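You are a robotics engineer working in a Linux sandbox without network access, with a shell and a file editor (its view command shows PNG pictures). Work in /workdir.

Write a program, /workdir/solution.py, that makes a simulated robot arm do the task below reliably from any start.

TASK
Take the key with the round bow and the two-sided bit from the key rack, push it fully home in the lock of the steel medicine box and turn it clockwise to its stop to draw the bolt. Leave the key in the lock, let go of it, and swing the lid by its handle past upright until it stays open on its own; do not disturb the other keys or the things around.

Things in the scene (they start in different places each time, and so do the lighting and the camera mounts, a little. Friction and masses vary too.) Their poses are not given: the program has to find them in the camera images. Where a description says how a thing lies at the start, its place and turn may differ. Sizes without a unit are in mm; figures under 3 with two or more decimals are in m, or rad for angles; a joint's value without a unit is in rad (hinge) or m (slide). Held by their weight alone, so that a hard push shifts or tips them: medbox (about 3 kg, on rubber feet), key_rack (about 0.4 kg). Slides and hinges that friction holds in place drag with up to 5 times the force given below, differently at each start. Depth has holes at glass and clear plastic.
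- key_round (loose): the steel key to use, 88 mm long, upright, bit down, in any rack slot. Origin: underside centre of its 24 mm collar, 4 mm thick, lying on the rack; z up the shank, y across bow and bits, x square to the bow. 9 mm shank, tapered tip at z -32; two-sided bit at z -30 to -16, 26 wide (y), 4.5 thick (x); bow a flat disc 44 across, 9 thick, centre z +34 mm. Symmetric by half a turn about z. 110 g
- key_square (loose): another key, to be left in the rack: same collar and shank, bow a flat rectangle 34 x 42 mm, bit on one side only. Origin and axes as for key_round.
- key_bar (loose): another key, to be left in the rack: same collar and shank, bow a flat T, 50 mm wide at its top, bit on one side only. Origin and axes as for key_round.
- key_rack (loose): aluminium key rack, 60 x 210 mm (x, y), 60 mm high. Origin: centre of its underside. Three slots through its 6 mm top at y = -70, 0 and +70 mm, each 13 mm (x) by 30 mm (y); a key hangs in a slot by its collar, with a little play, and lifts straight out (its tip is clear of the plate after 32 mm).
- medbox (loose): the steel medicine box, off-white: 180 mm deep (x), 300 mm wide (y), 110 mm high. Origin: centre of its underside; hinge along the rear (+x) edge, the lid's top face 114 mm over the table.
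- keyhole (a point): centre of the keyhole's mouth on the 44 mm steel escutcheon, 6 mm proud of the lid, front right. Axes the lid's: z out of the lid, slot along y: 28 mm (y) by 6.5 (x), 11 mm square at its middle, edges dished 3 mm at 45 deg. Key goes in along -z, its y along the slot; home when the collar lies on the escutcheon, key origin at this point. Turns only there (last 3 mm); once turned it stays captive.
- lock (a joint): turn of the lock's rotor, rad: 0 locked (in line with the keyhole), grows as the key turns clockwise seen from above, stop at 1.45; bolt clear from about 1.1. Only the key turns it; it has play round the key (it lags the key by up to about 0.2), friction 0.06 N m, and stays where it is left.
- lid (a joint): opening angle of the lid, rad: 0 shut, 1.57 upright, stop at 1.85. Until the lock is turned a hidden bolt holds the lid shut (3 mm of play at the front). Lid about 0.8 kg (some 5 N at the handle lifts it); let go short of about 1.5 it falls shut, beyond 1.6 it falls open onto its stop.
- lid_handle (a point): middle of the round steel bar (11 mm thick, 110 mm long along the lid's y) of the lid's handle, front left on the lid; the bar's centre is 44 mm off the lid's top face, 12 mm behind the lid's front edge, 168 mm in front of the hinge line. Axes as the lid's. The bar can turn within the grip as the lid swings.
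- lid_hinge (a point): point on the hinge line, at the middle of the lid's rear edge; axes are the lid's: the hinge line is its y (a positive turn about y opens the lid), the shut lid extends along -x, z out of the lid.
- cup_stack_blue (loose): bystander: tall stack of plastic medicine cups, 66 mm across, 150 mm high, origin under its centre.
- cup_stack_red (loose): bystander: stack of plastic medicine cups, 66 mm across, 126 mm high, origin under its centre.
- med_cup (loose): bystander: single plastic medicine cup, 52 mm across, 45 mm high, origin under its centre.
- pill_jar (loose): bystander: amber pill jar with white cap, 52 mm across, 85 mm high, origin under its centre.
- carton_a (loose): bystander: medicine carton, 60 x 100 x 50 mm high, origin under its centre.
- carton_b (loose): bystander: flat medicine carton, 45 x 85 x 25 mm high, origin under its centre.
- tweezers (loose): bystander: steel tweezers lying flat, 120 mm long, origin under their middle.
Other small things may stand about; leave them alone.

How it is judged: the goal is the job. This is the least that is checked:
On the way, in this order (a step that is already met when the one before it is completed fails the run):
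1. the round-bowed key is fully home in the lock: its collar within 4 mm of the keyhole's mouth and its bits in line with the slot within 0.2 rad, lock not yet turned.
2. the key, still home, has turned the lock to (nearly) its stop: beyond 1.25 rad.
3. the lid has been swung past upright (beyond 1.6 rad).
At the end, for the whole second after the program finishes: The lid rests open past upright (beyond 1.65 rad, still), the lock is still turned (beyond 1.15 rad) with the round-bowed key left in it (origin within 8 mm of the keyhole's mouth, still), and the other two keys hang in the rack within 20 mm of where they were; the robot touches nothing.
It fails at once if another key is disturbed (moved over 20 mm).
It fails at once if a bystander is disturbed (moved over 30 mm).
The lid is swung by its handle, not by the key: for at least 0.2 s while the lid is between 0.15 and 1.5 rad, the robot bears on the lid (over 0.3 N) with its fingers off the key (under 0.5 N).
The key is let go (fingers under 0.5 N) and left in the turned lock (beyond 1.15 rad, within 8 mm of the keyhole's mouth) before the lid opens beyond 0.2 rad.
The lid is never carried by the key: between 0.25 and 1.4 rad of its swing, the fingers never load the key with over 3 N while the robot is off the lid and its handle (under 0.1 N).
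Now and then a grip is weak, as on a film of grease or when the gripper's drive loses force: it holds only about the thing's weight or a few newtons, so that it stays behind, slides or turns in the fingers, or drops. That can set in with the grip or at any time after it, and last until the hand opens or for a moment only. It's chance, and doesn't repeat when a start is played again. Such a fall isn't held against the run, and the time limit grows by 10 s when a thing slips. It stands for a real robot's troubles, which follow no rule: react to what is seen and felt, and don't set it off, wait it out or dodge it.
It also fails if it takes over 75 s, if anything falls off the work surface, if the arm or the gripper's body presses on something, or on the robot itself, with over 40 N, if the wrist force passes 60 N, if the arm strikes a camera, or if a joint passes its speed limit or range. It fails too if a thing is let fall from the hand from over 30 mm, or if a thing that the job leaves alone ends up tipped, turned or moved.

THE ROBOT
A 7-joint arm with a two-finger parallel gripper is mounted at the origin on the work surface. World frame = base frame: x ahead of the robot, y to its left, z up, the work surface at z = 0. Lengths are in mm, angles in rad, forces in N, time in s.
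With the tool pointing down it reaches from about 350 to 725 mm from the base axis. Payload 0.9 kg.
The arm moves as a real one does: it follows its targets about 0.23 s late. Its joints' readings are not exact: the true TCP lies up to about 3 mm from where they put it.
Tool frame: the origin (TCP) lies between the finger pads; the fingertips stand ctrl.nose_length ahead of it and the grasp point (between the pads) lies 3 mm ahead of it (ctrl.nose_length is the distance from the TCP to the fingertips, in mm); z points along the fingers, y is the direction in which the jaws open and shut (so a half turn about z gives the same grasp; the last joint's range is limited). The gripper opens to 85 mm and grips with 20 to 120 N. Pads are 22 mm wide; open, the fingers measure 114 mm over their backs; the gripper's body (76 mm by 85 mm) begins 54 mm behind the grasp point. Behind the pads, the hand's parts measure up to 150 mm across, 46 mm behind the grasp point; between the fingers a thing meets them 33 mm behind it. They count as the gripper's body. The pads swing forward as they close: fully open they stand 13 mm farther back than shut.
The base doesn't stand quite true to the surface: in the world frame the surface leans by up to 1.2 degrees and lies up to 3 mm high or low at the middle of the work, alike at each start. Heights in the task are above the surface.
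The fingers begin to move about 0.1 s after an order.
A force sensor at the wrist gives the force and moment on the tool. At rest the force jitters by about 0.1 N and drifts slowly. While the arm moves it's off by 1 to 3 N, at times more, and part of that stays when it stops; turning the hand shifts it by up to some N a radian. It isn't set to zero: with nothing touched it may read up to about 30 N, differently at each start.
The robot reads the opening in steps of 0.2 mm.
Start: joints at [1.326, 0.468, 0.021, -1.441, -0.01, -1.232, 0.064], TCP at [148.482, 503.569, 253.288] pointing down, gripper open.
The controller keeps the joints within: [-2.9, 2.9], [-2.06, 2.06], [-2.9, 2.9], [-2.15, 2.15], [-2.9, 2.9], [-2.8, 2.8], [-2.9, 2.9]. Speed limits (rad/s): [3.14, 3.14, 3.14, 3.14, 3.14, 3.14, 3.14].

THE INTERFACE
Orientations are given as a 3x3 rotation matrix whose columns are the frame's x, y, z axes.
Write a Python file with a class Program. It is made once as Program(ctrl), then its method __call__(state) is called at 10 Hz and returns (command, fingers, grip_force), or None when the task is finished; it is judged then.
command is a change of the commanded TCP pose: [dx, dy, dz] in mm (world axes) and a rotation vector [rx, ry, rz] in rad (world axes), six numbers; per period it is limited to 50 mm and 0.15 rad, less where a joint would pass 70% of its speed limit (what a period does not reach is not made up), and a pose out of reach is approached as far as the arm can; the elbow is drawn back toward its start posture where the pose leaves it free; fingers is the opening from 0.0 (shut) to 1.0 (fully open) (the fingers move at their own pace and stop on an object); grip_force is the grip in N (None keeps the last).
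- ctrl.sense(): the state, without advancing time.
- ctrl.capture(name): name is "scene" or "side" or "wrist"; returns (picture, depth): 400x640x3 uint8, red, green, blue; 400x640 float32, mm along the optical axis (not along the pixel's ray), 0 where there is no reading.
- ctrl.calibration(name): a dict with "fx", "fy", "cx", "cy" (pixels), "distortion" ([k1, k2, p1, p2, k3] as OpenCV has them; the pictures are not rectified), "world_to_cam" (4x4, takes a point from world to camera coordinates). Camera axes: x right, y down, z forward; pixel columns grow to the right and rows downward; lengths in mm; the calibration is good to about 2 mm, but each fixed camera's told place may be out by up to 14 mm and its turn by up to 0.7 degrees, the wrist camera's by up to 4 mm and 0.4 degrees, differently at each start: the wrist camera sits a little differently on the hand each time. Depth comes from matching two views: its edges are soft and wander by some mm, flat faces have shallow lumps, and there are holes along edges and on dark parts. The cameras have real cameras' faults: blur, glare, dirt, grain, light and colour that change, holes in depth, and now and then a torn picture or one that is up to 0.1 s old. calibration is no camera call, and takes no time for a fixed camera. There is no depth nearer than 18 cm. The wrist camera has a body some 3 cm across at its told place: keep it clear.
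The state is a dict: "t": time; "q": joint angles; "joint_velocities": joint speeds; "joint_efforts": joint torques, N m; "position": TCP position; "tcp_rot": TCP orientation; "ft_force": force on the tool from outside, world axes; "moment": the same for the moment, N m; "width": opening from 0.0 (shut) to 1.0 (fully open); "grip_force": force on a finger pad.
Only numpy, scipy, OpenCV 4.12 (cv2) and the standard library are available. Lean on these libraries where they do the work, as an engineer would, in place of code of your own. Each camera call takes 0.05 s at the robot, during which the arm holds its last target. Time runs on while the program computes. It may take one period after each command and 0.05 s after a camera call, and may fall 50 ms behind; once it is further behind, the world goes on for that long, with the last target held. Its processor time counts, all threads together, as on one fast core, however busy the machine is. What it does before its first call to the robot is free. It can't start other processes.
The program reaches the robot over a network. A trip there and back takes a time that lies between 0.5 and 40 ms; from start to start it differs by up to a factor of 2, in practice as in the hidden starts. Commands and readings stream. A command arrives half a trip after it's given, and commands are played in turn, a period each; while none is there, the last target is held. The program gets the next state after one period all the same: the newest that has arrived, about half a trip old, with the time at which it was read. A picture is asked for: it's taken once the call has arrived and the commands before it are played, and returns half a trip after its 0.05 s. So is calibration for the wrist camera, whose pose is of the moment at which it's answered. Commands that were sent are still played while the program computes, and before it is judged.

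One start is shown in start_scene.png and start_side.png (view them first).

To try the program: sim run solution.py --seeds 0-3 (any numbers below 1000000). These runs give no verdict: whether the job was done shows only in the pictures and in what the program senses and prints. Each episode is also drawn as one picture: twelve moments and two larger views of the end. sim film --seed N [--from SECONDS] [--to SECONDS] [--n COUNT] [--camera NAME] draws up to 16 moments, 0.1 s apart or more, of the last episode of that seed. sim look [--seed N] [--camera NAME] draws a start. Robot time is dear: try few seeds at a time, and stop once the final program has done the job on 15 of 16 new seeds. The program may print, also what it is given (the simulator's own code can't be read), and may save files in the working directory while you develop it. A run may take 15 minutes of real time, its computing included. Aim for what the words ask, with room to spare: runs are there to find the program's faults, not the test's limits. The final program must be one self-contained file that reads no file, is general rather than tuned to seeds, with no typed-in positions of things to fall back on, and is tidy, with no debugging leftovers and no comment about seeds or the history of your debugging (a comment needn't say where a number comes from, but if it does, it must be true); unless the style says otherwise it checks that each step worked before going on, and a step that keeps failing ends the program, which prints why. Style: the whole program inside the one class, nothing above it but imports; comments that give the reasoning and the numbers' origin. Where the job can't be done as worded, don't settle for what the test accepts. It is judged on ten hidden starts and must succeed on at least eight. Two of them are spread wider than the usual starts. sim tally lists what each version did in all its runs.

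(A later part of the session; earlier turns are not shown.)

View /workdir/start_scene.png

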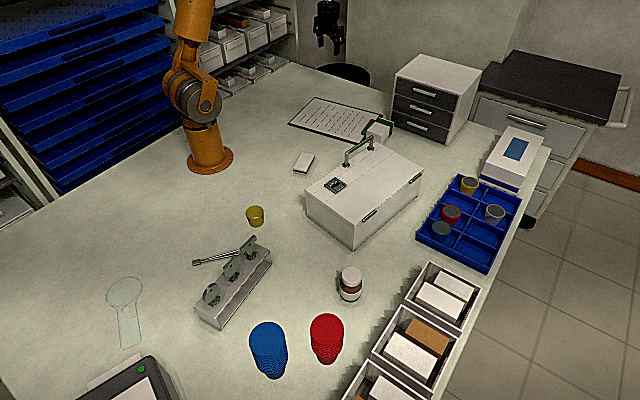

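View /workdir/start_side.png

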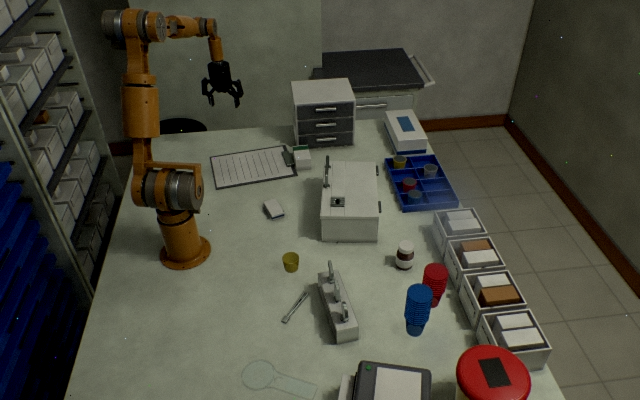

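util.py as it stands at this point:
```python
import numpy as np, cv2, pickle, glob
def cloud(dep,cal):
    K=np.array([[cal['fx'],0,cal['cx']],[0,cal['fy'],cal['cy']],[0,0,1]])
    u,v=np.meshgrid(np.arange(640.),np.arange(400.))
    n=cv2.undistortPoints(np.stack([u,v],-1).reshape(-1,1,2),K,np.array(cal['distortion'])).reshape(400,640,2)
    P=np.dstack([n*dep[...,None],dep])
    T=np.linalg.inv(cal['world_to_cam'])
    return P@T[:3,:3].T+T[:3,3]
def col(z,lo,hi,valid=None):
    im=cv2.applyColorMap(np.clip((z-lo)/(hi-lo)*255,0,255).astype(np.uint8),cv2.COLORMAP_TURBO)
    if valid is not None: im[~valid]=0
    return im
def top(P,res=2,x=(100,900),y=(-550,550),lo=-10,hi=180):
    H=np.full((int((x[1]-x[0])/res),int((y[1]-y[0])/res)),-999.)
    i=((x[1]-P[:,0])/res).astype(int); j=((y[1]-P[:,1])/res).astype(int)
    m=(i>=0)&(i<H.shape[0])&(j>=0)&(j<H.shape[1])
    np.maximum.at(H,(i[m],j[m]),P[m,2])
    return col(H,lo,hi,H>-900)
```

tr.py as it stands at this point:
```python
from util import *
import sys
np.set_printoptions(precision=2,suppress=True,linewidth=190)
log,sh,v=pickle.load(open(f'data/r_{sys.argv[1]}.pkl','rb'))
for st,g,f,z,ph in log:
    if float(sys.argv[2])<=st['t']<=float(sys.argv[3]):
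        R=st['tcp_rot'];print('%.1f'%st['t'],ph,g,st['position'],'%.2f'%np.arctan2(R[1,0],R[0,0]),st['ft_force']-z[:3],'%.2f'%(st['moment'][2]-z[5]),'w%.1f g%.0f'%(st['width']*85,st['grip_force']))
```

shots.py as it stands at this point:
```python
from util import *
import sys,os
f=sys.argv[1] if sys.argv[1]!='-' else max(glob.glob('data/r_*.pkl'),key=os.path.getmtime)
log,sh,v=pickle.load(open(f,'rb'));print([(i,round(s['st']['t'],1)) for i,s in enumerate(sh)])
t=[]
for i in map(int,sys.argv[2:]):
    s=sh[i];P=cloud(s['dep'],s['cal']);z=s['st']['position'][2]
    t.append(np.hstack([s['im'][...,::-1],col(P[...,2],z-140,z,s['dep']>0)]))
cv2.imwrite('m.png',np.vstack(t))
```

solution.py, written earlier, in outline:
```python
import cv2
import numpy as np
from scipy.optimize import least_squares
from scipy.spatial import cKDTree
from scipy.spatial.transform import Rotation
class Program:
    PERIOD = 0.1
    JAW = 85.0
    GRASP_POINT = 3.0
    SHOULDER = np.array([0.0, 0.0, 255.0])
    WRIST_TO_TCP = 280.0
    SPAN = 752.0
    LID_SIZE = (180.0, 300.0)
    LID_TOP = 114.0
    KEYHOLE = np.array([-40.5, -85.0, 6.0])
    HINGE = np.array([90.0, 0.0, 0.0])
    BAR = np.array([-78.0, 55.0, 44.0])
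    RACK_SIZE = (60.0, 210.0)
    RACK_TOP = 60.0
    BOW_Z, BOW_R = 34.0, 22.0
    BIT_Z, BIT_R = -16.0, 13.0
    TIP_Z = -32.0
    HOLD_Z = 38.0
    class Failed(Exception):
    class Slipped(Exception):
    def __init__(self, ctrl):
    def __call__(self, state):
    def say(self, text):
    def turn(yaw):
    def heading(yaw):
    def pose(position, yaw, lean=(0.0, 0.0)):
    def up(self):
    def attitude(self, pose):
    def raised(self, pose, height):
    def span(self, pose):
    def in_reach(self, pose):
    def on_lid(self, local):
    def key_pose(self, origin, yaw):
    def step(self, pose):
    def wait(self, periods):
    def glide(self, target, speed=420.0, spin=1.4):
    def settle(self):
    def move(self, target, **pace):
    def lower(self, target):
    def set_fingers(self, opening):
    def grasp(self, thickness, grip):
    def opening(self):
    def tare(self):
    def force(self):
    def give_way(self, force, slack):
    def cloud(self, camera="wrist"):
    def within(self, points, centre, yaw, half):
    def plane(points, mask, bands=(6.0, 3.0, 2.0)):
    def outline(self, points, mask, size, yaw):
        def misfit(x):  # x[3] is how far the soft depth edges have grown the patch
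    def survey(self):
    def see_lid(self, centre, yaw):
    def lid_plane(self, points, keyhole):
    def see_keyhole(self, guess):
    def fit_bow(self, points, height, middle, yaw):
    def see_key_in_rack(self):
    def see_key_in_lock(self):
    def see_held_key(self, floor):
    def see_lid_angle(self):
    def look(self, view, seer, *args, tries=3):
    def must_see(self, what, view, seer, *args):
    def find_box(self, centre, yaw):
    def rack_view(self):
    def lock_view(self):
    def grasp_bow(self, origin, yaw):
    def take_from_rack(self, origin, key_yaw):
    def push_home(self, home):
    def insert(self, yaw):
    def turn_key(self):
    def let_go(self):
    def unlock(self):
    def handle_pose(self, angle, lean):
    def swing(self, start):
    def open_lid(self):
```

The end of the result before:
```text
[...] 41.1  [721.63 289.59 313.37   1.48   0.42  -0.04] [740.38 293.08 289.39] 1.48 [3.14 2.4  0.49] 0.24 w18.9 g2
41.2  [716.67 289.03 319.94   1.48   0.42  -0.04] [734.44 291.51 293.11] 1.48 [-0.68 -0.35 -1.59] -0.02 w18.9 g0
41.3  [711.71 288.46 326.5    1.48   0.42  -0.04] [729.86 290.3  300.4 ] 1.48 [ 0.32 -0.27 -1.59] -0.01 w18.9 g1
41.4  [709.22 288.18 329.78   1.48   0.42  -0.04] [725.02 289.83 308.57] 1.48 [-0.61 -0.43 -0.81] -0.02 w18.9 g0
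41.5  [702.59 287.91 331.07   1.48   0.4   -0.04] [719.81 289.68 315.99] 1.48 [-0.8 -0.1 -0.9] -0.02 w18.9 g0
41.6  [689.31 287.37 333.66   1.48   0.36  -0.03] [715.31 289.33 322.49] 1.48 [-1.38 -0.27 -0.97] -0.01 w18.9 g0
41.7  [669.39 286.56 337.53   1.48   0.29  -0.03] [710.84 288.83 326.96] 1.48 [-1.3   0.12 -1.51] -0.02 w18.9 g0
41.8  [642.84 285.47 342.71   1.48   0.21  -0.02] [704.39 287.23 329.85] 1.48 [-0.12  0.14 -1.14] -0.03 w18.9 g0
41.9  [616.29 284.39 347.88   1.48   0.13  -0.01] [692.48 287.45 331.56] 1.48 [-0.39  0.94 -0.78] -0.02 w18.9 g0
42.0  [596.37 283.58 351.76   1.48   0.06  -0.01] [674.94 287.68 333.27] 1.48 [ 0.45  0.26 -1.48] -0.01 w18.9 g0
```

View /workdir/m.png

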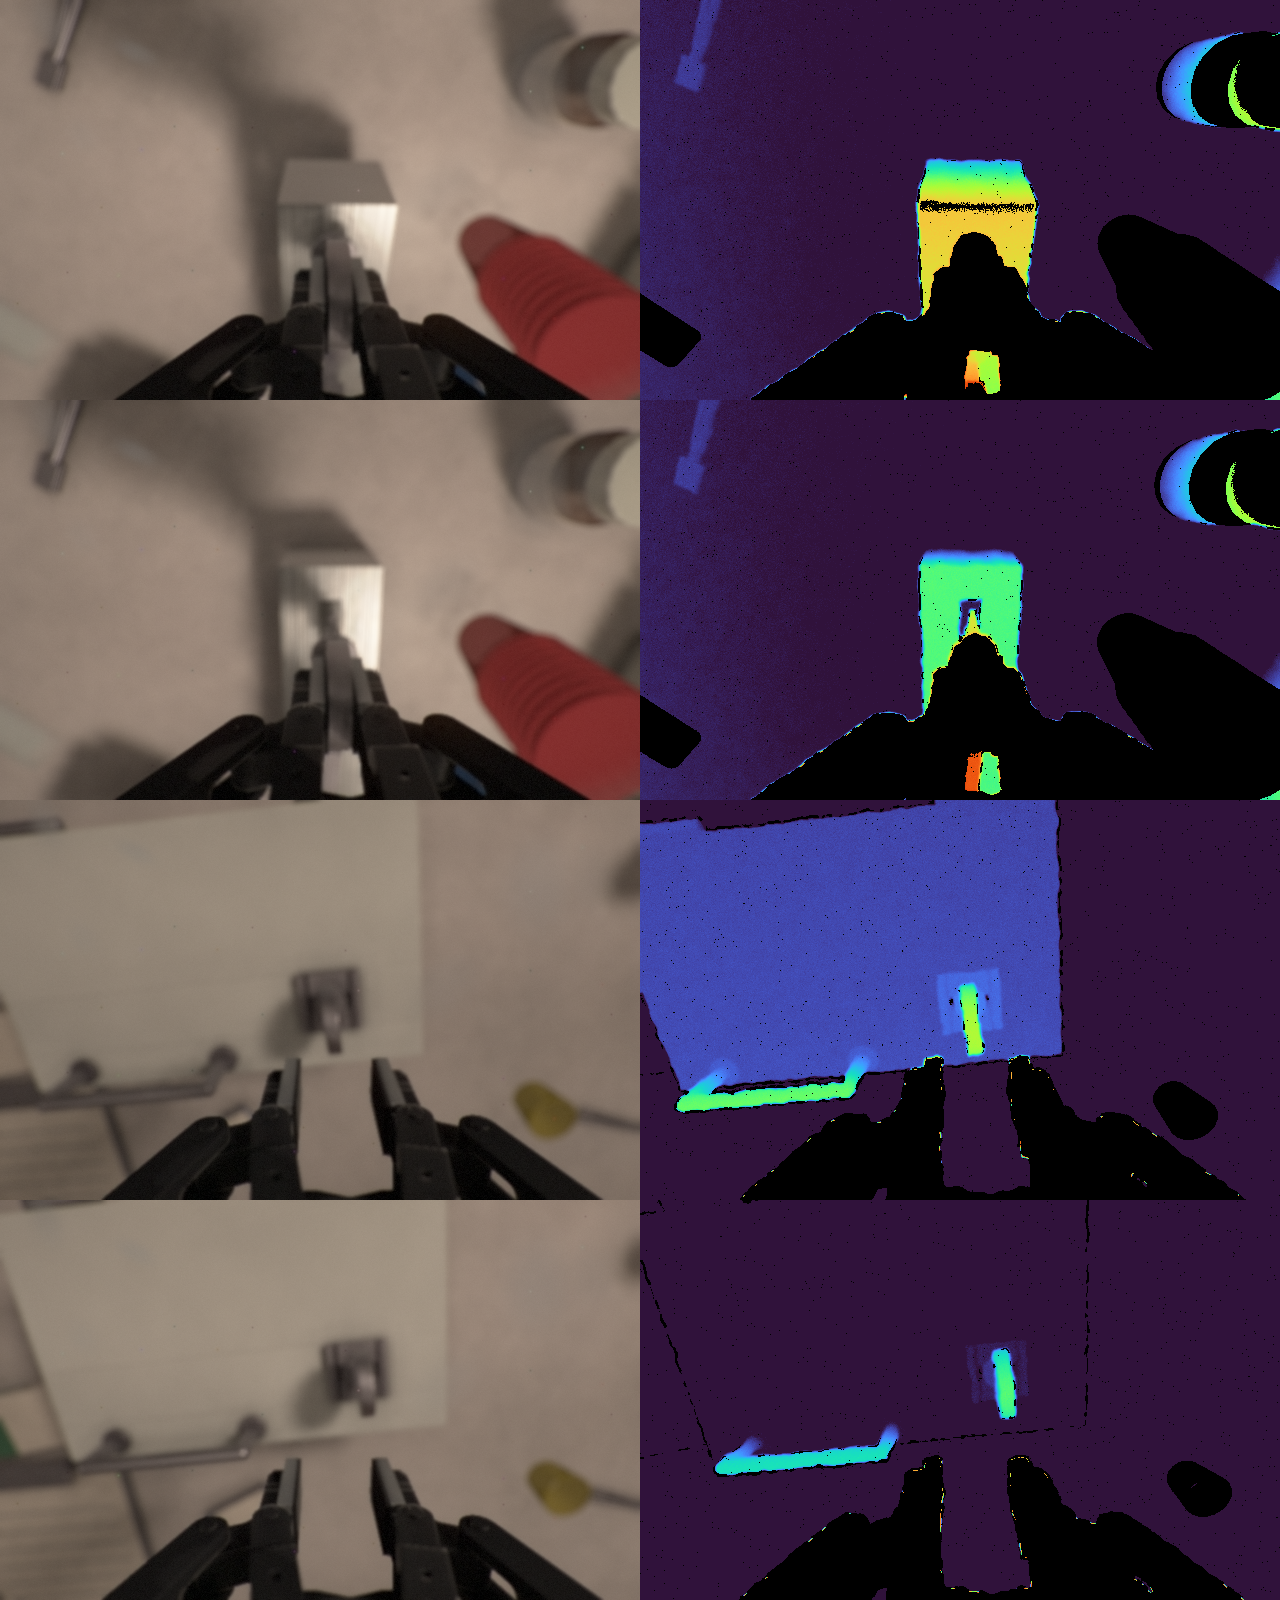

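```bash
cd /workdir; cat > rep.py <<'E'
from util import *
import solution,os
np.set_printoptions(precision=2,suppress=True,linewidth=150)
class C:
    nose_length=22.
    def capture(s,n): return s.s['im'],s.s['dep']
    def calibration(s,n): return s.s['cal']
def load(f):
    log,sh,v=pickle.load(open(f,'rb'));c=C();p=solution.Program(c);p.__dict__.update(v)
    def at(i): c.s=sh[i];p.state=sh[i]['st']
    return p,at,log,sh
E
cat > t1.py <<'E'
from rep import *
for n,k in (('215989.6',8),('216014.7',11),('215995.9',8),('215991.6',8)):
    p,at,log,sh=load(f'data/r_{n}.pkl')
    fb=p.fit_bow
    def w(*a): r=fb(*a);print('   bow',len(a[0]),a[3],r);return r
    p.fit_bow=w
    for i in (k,k+1): at(i);p.see_key_in_lock()
    p.fit_bow=fb
    for i in ([5,8] if k==11 else [5]):
        at(i);o,y=p.see_key_in_rack();print(' key in rack frame',(o[:2]-p.rack[0])@p.turn(p.rack[1])[:2,:2],y-p.rack[1])
    at(len(sh)-1);P=p.cloud().reshape(-1,3);L=(P-p.on_lid(p.HINGE))@p.level@p.turn(p.box_yaw)
    m=(L[:,1]>20)&(L[:,1]<90)&(L[:,0]>75)&(L[:,0]<110)&(L[:,2]>135)&(L[:,2]<175);B=L[m][:,::2]
    from scipy.optimize import least_squares
    r=least_squares(lambda c:np.hypot(*(B-c).T)-5.5,np.median(B,0)+[2,-4],loss='cauchy',f_scale=.5).x
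    c,s=np.cos(1.85),np.sin(1.85);R=np.array([[c,s],[-s,c]]);print(' bar',r,'hinge',np.linalg.solve(np.eye(2)-R,r-R@[-168,44]))
    at(2);P=p.cloud().reshape(-1,3);L=(P-p.on_lid(np.zeros(3)))@p.level@p.turn(p.box_yaw)
    m=(L[:,1]>20)&(L[:,1]<90)&(abs(L[:,0]+78)<15)&(L[:,2]>42);B=L[m][:,::2]
    print(' shut bar',least_squares(lambda c:np.hypot(*(B-c).T)-5.5,[-78,44],loss='cauchy',f_scale=.5).x)
E
python3 t1.py; sim film --seed 13 --from 39 --to 42 --n 12 --camera side
```

```text
   bow 905 -0.26481955550670766 None
   bow 975 1.5302571602876283 (np.float64(0.14107642615412985), array([542.65, 171.37]), np.float64(0.08497130275906528), np.float64(1.5277847412120864))
 key in rack frame [-1.24  0.07] 0.05600897021272372
 bar [ 72.96 140.77] hinge [-11.06   1.59]
 shut bar [-78.68  43.7 ]
   bow 922 0.06475301273681033 None
   bow 930 -4.515409438400657 (np.float64(0.19760051485342867), array([534.53, 112.91]), np.float64(0.08001009570884321), np.float64(-4.513423587729243))
 key in rack frame [ 1.61 71.77] 0.008294828133330878
 key in rack frame [-0.26 67.7 ] 0.015651903983970428
 bar [ 92.42 143.27] hinge [-0.38 -4.49]
 shut bar [-78.03  44.4 ]
   bow 990 0.06724924634484108 None
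   bow 925 -4.505241375570467 (np.float64(0.12336561033388665), array([502.14, -14.1 ]), np.float64(0.14821687322380228), np.float64(-4.498519476902806))
 key in rack frame [  0.71 -71.14] 0.019456816173854807
 bar [ 93.02 144.1 ] hinge [ 0.23 -4.3 ]
 shut bar [-78.5   44.15]
   bow 917 -0.1304751821924779 None
   bow 992 -4.57199901886926 (np.float64(0.16410232225885973), array([441.57,  52.42]), np.float64(0.028636096100370878), np.float64(-4.57071385442026))
 key in rack frame [-0.    0.82] 0.034688983038942724
 bar [ 88.92 144.82] hinge [-1.55 -2.39]
 shut bar [-83.59  43.75]
picture: /workdir/pics/part_1_13.png
```

View /workdir/pics/part_1_13.png

```bash
cd /workdir; python3 tr.py 215991.6 34.5 41.5 | cut -c1-200; python3 shots.py data/r_215991.6.pkl 2 3 4
```

View /workdir/m.png

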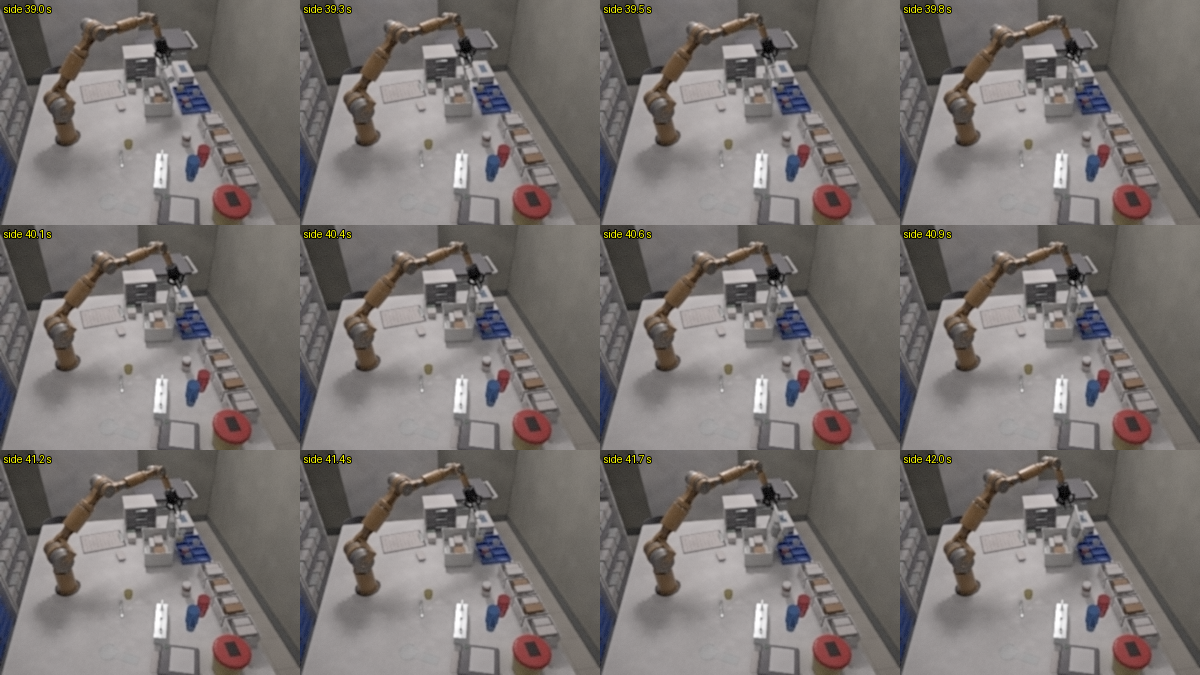

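```text
34.5 swing [394.47 188.95 175.59   1.64   0.     0.  ] [396.65 190.38 200.85] 1.64 [ 0.27 -0.65 -0.1 ] 0.00 w30.0 g0
34.6 swing [394.42 188.92 172.09   1.64   0.     0.  ] [395.76 189.92 194.21] 1.64 [-0.07 -0.11 -0.08] 0.01 w30.0 g0
34.7 swing [394.42 188.92 172.09   1.64   0.     0.  ] [395.27 189.62 187.33] 1.64 [0.52 0.1  0.02] -0.01 w30.0 g0
34.8 swing [394.42 188.92 172.09   1.64   0.     0.  ] [394.88 189.44 180.98] 1.64 [ 0.12  0.1  -0.02] 0.00 w30.0 g0
34.9 swing [394.42 188.92 172.09   1.64   0.     0.  ] [394.62 189.25 176.62] 1.64 [-0.15 -0.21 -0.01] 0.01 w30.0 g0
35.0 swing [394.42 188.92 172.09   1.64   0.     0.  ] [394.61 189.24 174.5 ] 1.64 [ 0.09 -0.07  0.07] 0.01 w30.0 g0
35.1 swing [394.42 188.92 172.09   1.64   0.     0.  ] [394.65 189.29 173.63] 1.64 [-0.16 -0.23 -0.06] -0.00 w30.0 g0
35.2 swing [394.42 188.92 172.09   1.64   0.     0.  ] [394.63 189.25 173.17] 1.64 [-0.05  0.03  0.11] 0.01 w30.0 g0
35.3 swing [394.42 188.92 172.09   1.64   0.     0.  ] [394.46 189.15 172.86] 1.64 [ 0.12 -0.08 -0.07] -0.00 w22.9 g0
35.4 swing [394.42 188.92 172.09   1.64   0.     0.  ] [390.47 188.98 172.19] 1.64 [-10.03  -1.2   16.68] 0.26 w9.6 g31
35.5 swing [394.67 188.98 174.     1.64   0.     0.  ] [390.46 188.93 172.24] 1.64 [-9.77  0.85 12.96] 0.23 w9.6 g30
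35.6 swing [394.98 189.05 175.88   1.64   0.     0.  ] [390.43 188.93 172.25] 1.64 [-8.68  0.89 11.29] 0.24 w9.6 g30
35.7 swing [395.37 189.12 177.74   1.64   0.     0.  ] [390.42 188.91 172.28] 1.64 [-7.64  1.26  8.15] 0.22 w9.6 g30
35.8 swing [396.43 189.23 181.37   1.64   0.     0.  ] [390.42 188.88 172.38] 1.64 [-7.35  0.71  1.38] 0.24 w9.6 g29
35.9 swing [398.33 189.4  186.71   1.64   0.     0.  ] [390.48 188.9  172.73] 1.64 [-4.66  1.35 -5.79] 0.24 w9.6 g29
36.0 swing [401.12 189.65 193.74   1.64   0.     0.  ] [390.98 188.95 174.22] 1.64 [-5.98  1.61 -5.9 ] 0.23 w9.6 g29
36.1 swing [405.03 189.98 202.33   1.64   0.     0.  ] [391.67 189.04 176.37] 1.64 [-6.14  1.29 -5.54] 0.25 w9.6 g29
36.2 swing [409.42 190.35 210.7    1.64   0.     0.  ] [392.81 189.15 179.76] 1.64 [-5.73  1.15 -6.11] 0.24 w9.6 g29
36.3 swing [414.24 190.74 218.82   1.64   0.     0.  ] [394.85 189.44 185.47] 1.64 [-5.53 -0.56 -6.46] 0.25 w9.6 g29
36.4 swing [419.5  191.16 226.66   1.64   0.     0.  ] [397.68 189.83 192.58] 1.64 [-6.63 -2.08 -5.45] 0.25 w9.6 g29
36.5 swing [425.17 191.6  234.21   1.64   0.     0.  ] [401.22 190.18 200.29] 1.65 [-6.81 -2.42 -4.59] 0.27 w9.6 g29
36.6 swing [431.23 192.08 241.44   1.64   0.     0.  ] [405.91 190.83 208.27] 1.64 [-8.08 -0.39 -4.11] 0.23 w9.6 g29
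36.7 swing [437.68 192.57 248.33   1.64   0.     0.  ] [411.08 191.38 216.38] 1.64 [-7.7  -0.44 -3.46] 0.22 w9.6 g29
36.8 swing [444.47 193.12 254.87   1.64   0.     0.  ] [416.8  191.88 224.97] 1.64 [-8.72  2.43 -3.39] 0.20 w9.6 g29
36.9 swing [451.65 193.66 261.     1.64   0.     0.  ] [423.16 192.49 233.83] 1.64 [-6.    0.55 -4.21] 0.23 w9.6 g29
37.0 swing [459.14 194.22 266.74   1.64   0.     0.  ] [429.35 193.09 241.35] 1.64 [-6.37  1.01 -3.54] 0.24 w9.6 g29
37.1 swing [466.92 194.81 272.07   1.64   0.     0.  ] [435.53 193.69 248.06] 1.64 [-7.89  0.18 -1.03] 0.25 w9.6 g29
37.2 swing [474.94 195.41 277.     1.64   0.     0.  ] [442.22 194.31 254.59] 1.64 [-9.57  0.13  0.19] 0.24 w9.6 g29
37.3 swing [483.2  196.02 281.53   1.64   0.     0.  ] [449.33 195.01 260.87] 1.64 [-9.78 -0.42  2.21] 0.23 w9.6 g29
37.4 swing [491.65 196.64 285.66   1.64   0.     0.  ] [456.85 195.72 266.84] 1.64 [-11.49  -0.64   4.41] 0.24 w9.6 g29
37.5 swing [500.27 197.27 289.38   1.64   0.     0.  ] [464.83 196.5  272.52] 1.64 [-12.09  -0.43   7.39] 0.23 w9.6 g29
37.6 swing [509.07 197.92 292.64   1.64   0.     0.  ] [473.18 197.29 277.79] 1.64 [-11.15  -0.48   8.86] 0.23 w9.6 g30
37.7 swing [518.05 198.57 295.39   1.64   0.     0.  ] [481.87 198.12 282.67] 1.64 [-10.87  -0.05   8.67] 0.23 w9.6 g29
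37.8 swing [527.17 199.23 297.63   1.64   0.     0.  ] [490.79 198.94 287.03] 1.64 [-9.75 -0.43  8.46] 0.22 w9.6 g29
37.9 swing [536.39 199.9  299.39   1.64   0.     0.  ] [499.92 199.78 290.89] 1.64 [-9.08  0.31  9.87] 0.23 w9.6 g29
38.0 swing [545.7  200.59 300.63   1.64   0.     0.  ] [509.17 200.65 294.17] 1.64 [-8.57  1.07 10.04] 0.22 w9.6 g29
38.1 swing [555.09 201.26 301.24   1.64   0.     0.  ] [518.54 201.47 296.52] 1.64 [-6.41  0.55  6.22] 0.24 w9.5 g30
38.2 swing [564.5  201.94 301.32   1.64   0.     0.  ] [527.87 202.33 298.69] 1.64 [-5.68  0.76  6.2 ] 0.22 w9.5 g30
38.3 swing [573.91 202.6  300.85   1.64   0.     0.  ] [537.35 203.13 299.99] 1.64 [-4.6   1.3   5.23] 0.24 w9.5 g30
38.4 swing [583.28 203.26 299.84   1.64   0.     0.  ] [546.71 204.01 300.8 ] 1.64 [-4.47  1.38  4.63] 0.22 w9.5 g30
38.5 swing [592.58 203.92 298.32   1.64   0.     0.  ] [556.34 204.88 301.42] 1.64 [-3.73  2.3   4.61] 0.21 w9.5 g30
38.6 swing [601.78 204.55 296.27   1.64   0.     0.  ] [565.79 205.7  301.11] 1.64 [-2.91  1.39  3.08] 0.23 w9.5 g30
38.7 swing [610.86 205.16 293.71   1.64   0.     0.  ] [575.13 206.55 300.18] 1.64 [-3.79  1.8   3.36] 0.23 w9.5 g30
38.8 swing [619.79 205.76 290.67   1.64   0.     0.  ] [584.73 207.4  299.23] 1.64 [-2.28  2.18  3.14] 0.20 w9.5 g30
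38.9 swing [628.54 206.35 287.14   1.64   0.     0.  ] [593.96 208.18 297.36] 1.65 [-2.52  2.53  1.44] 0.23 w9.5 g30
39.0 swing [634.54 206.76 284.4    1.64   0.     0.  ] [603.25 209.01 295.14] 1.65 [-1.39  3.7   2.94] 0.20 w9.5 g30
39.1 swing [637.93 206.99 282.73   1.64   0.     0.  ] [612.28 209.79 292.43] 1.65 [-1.92  3.25  2.66] 0.21 w9.5 g30
39.2 swing [639.6  207.1  281.86   1.64   0.     0.  ] [620.69 210.51 289.09] 1.65 [-1.25  3.1   0.46] 0.22 w9.5 g30
39.3 swing [639.6  207.1  281.86   1.64   0.     0.  ] [627.56 211.07 286.08] 1.65 [-1.62  4.14  3.7 ] 0.22 w9.5 g31
39.4 swing [639.6  207.1  281.86   1.64   0.     0.  ] [632.5  211.43 284.01] 1.65 [-1.93  5.85  0.19] 0.18 w9.5 g30
39.5 swing [639.6  207.1  281.86   1.64   0.     0.  ] [635.6  211.67 282.57] 1.65 [-0.94  5.81  0.47] 0.18 w9.5 g30
39.6 swing [639.6  207.1  281.86   1.64   0.     0.  ] [637.1  211.75 281.93] 1.65 [-1.1   6.05 -0.04] 0.17 w9.5 g30
39.7  [639.6  207.1  281.86   1.64   0.     0.  ] [637.66 211.84 281.6 ] 1.65 [-1.27  6.11  0.15] 0.17 w9.5 g30
39.8  [639.6  207.1  281.86   1.64   0.     0.  ] [637.93 211.85 281.47] 1.65 [-1.39  6.23  0.17] 0.17 w9.5 g30
39.9  [639.6  207.1  281.86   1.64   0.     0.  ] [638.7 209.9 281.7] 1.64 [-0.03  0.04  0.37] -0.01 w16.5 g0
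40.0  [639.6  207.1  281.86   1.64   0.     0.  ] [639.69 207.5  282.06] 1.64 [ 1.56  0.81 -0.31] 0.02 w18.9 g1
40.1  [638.19 206.65 286.03   1.64   0.     0.  ] [639.93 207.03 282.2 ] 1.64 [ 0.73  0.44 -0.39] 0.01 w18.9 g0
40.2  [635.35 205.76 294.36   1.64   0.     0.  ] [639.94 207.02 282.21] 1.64 [ 1.01  0.44 -0.59] 0.02 w18.9 g0
40.3  [632.52 204.87 302.69   1.64   0.     0.  ] [639.73 207.01 282.37] 1.64 [ 1.93  0.32 -1.21] 0.02 w18.9 g1
40.4  [629.68 203.98 311.02   1.64   0.     0.  ] [638.56 206.85 283.36] 1.64 [ 1.3   0.35 -1.71] 0.01 w18.9 g1
40.5  [626.85 203.08 319.36   1.64   0.     0.  ] [636.63 206.04 288.78] 1.64 [ 1.35  0.43 -1.64] 0.01 w18.9 g1
40.6  [624.01 202.19 327.69   1.64   0.     0.  ] [634.01 205.34 297.66] 1.64 [ 0.09 -0.12 -0.04] -0.00 w18.9 g0
40.7  [622.59 201.75 331.85   1.64   0.     0.  ] [631.49 204.61 306.61] 1.64 [ 0.6  -0.42  0.31] 0.02 w18.9 g0
40.8  [615.26 200.7  333.11   1.64   0.     0.  ] [628.73 203.88 315.02] 1.64 [-0.31 -0.6   0.04] 0.01 w18.9 g0
40.9  [600.6  198.61 335.62   1.64   0.     0.  ] [626.25 203.16 322.63] 1.64 [-0.2  -0.07  0.13] 0.00 w18.9 g0
41.0  [578.61 195.48 339.39   1.64   0.     0.  ] [624.07 202.5  328.61] 1.64 [1.42 0.37 0.45] 0.00 w18.9 g0
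41.1  [549.29 191.3  344.42   1.64   0.     0.  ] [617.35 201.59 332.33] 1.64 [0.58 0.63 0.36] 0.01 w18.9 g0
41.2  [519.97 187.12 349.45   1.64   0.     0.  ] [606.46 198.8  335.29] 1.64 [ 0.87 -0.1   0.41] 0.01 w18.9 g0
41.3  [497.98 183.99 353.22   1.64   0.     0.  ] [589.08 196.11 339.38] 1.64 [ 0.67 -0.    0.62] -0.00 w18.9 g0
41.4  [483.32 181.9  355.73   1.64   0.     0.  ] [565.73 193.25 344.53] 1.64 [ 0.91  0.72 -0.64] 0.00 w18.9 g0
[(0, 0.0), (1, 0.0), (2, 3.4), (3, 5.8), (4, 8.8), (5, 11.9), (6, 15.8), (7, 19.5), (8, 28.9), (9, 30.7), (10, 42.3)]
```

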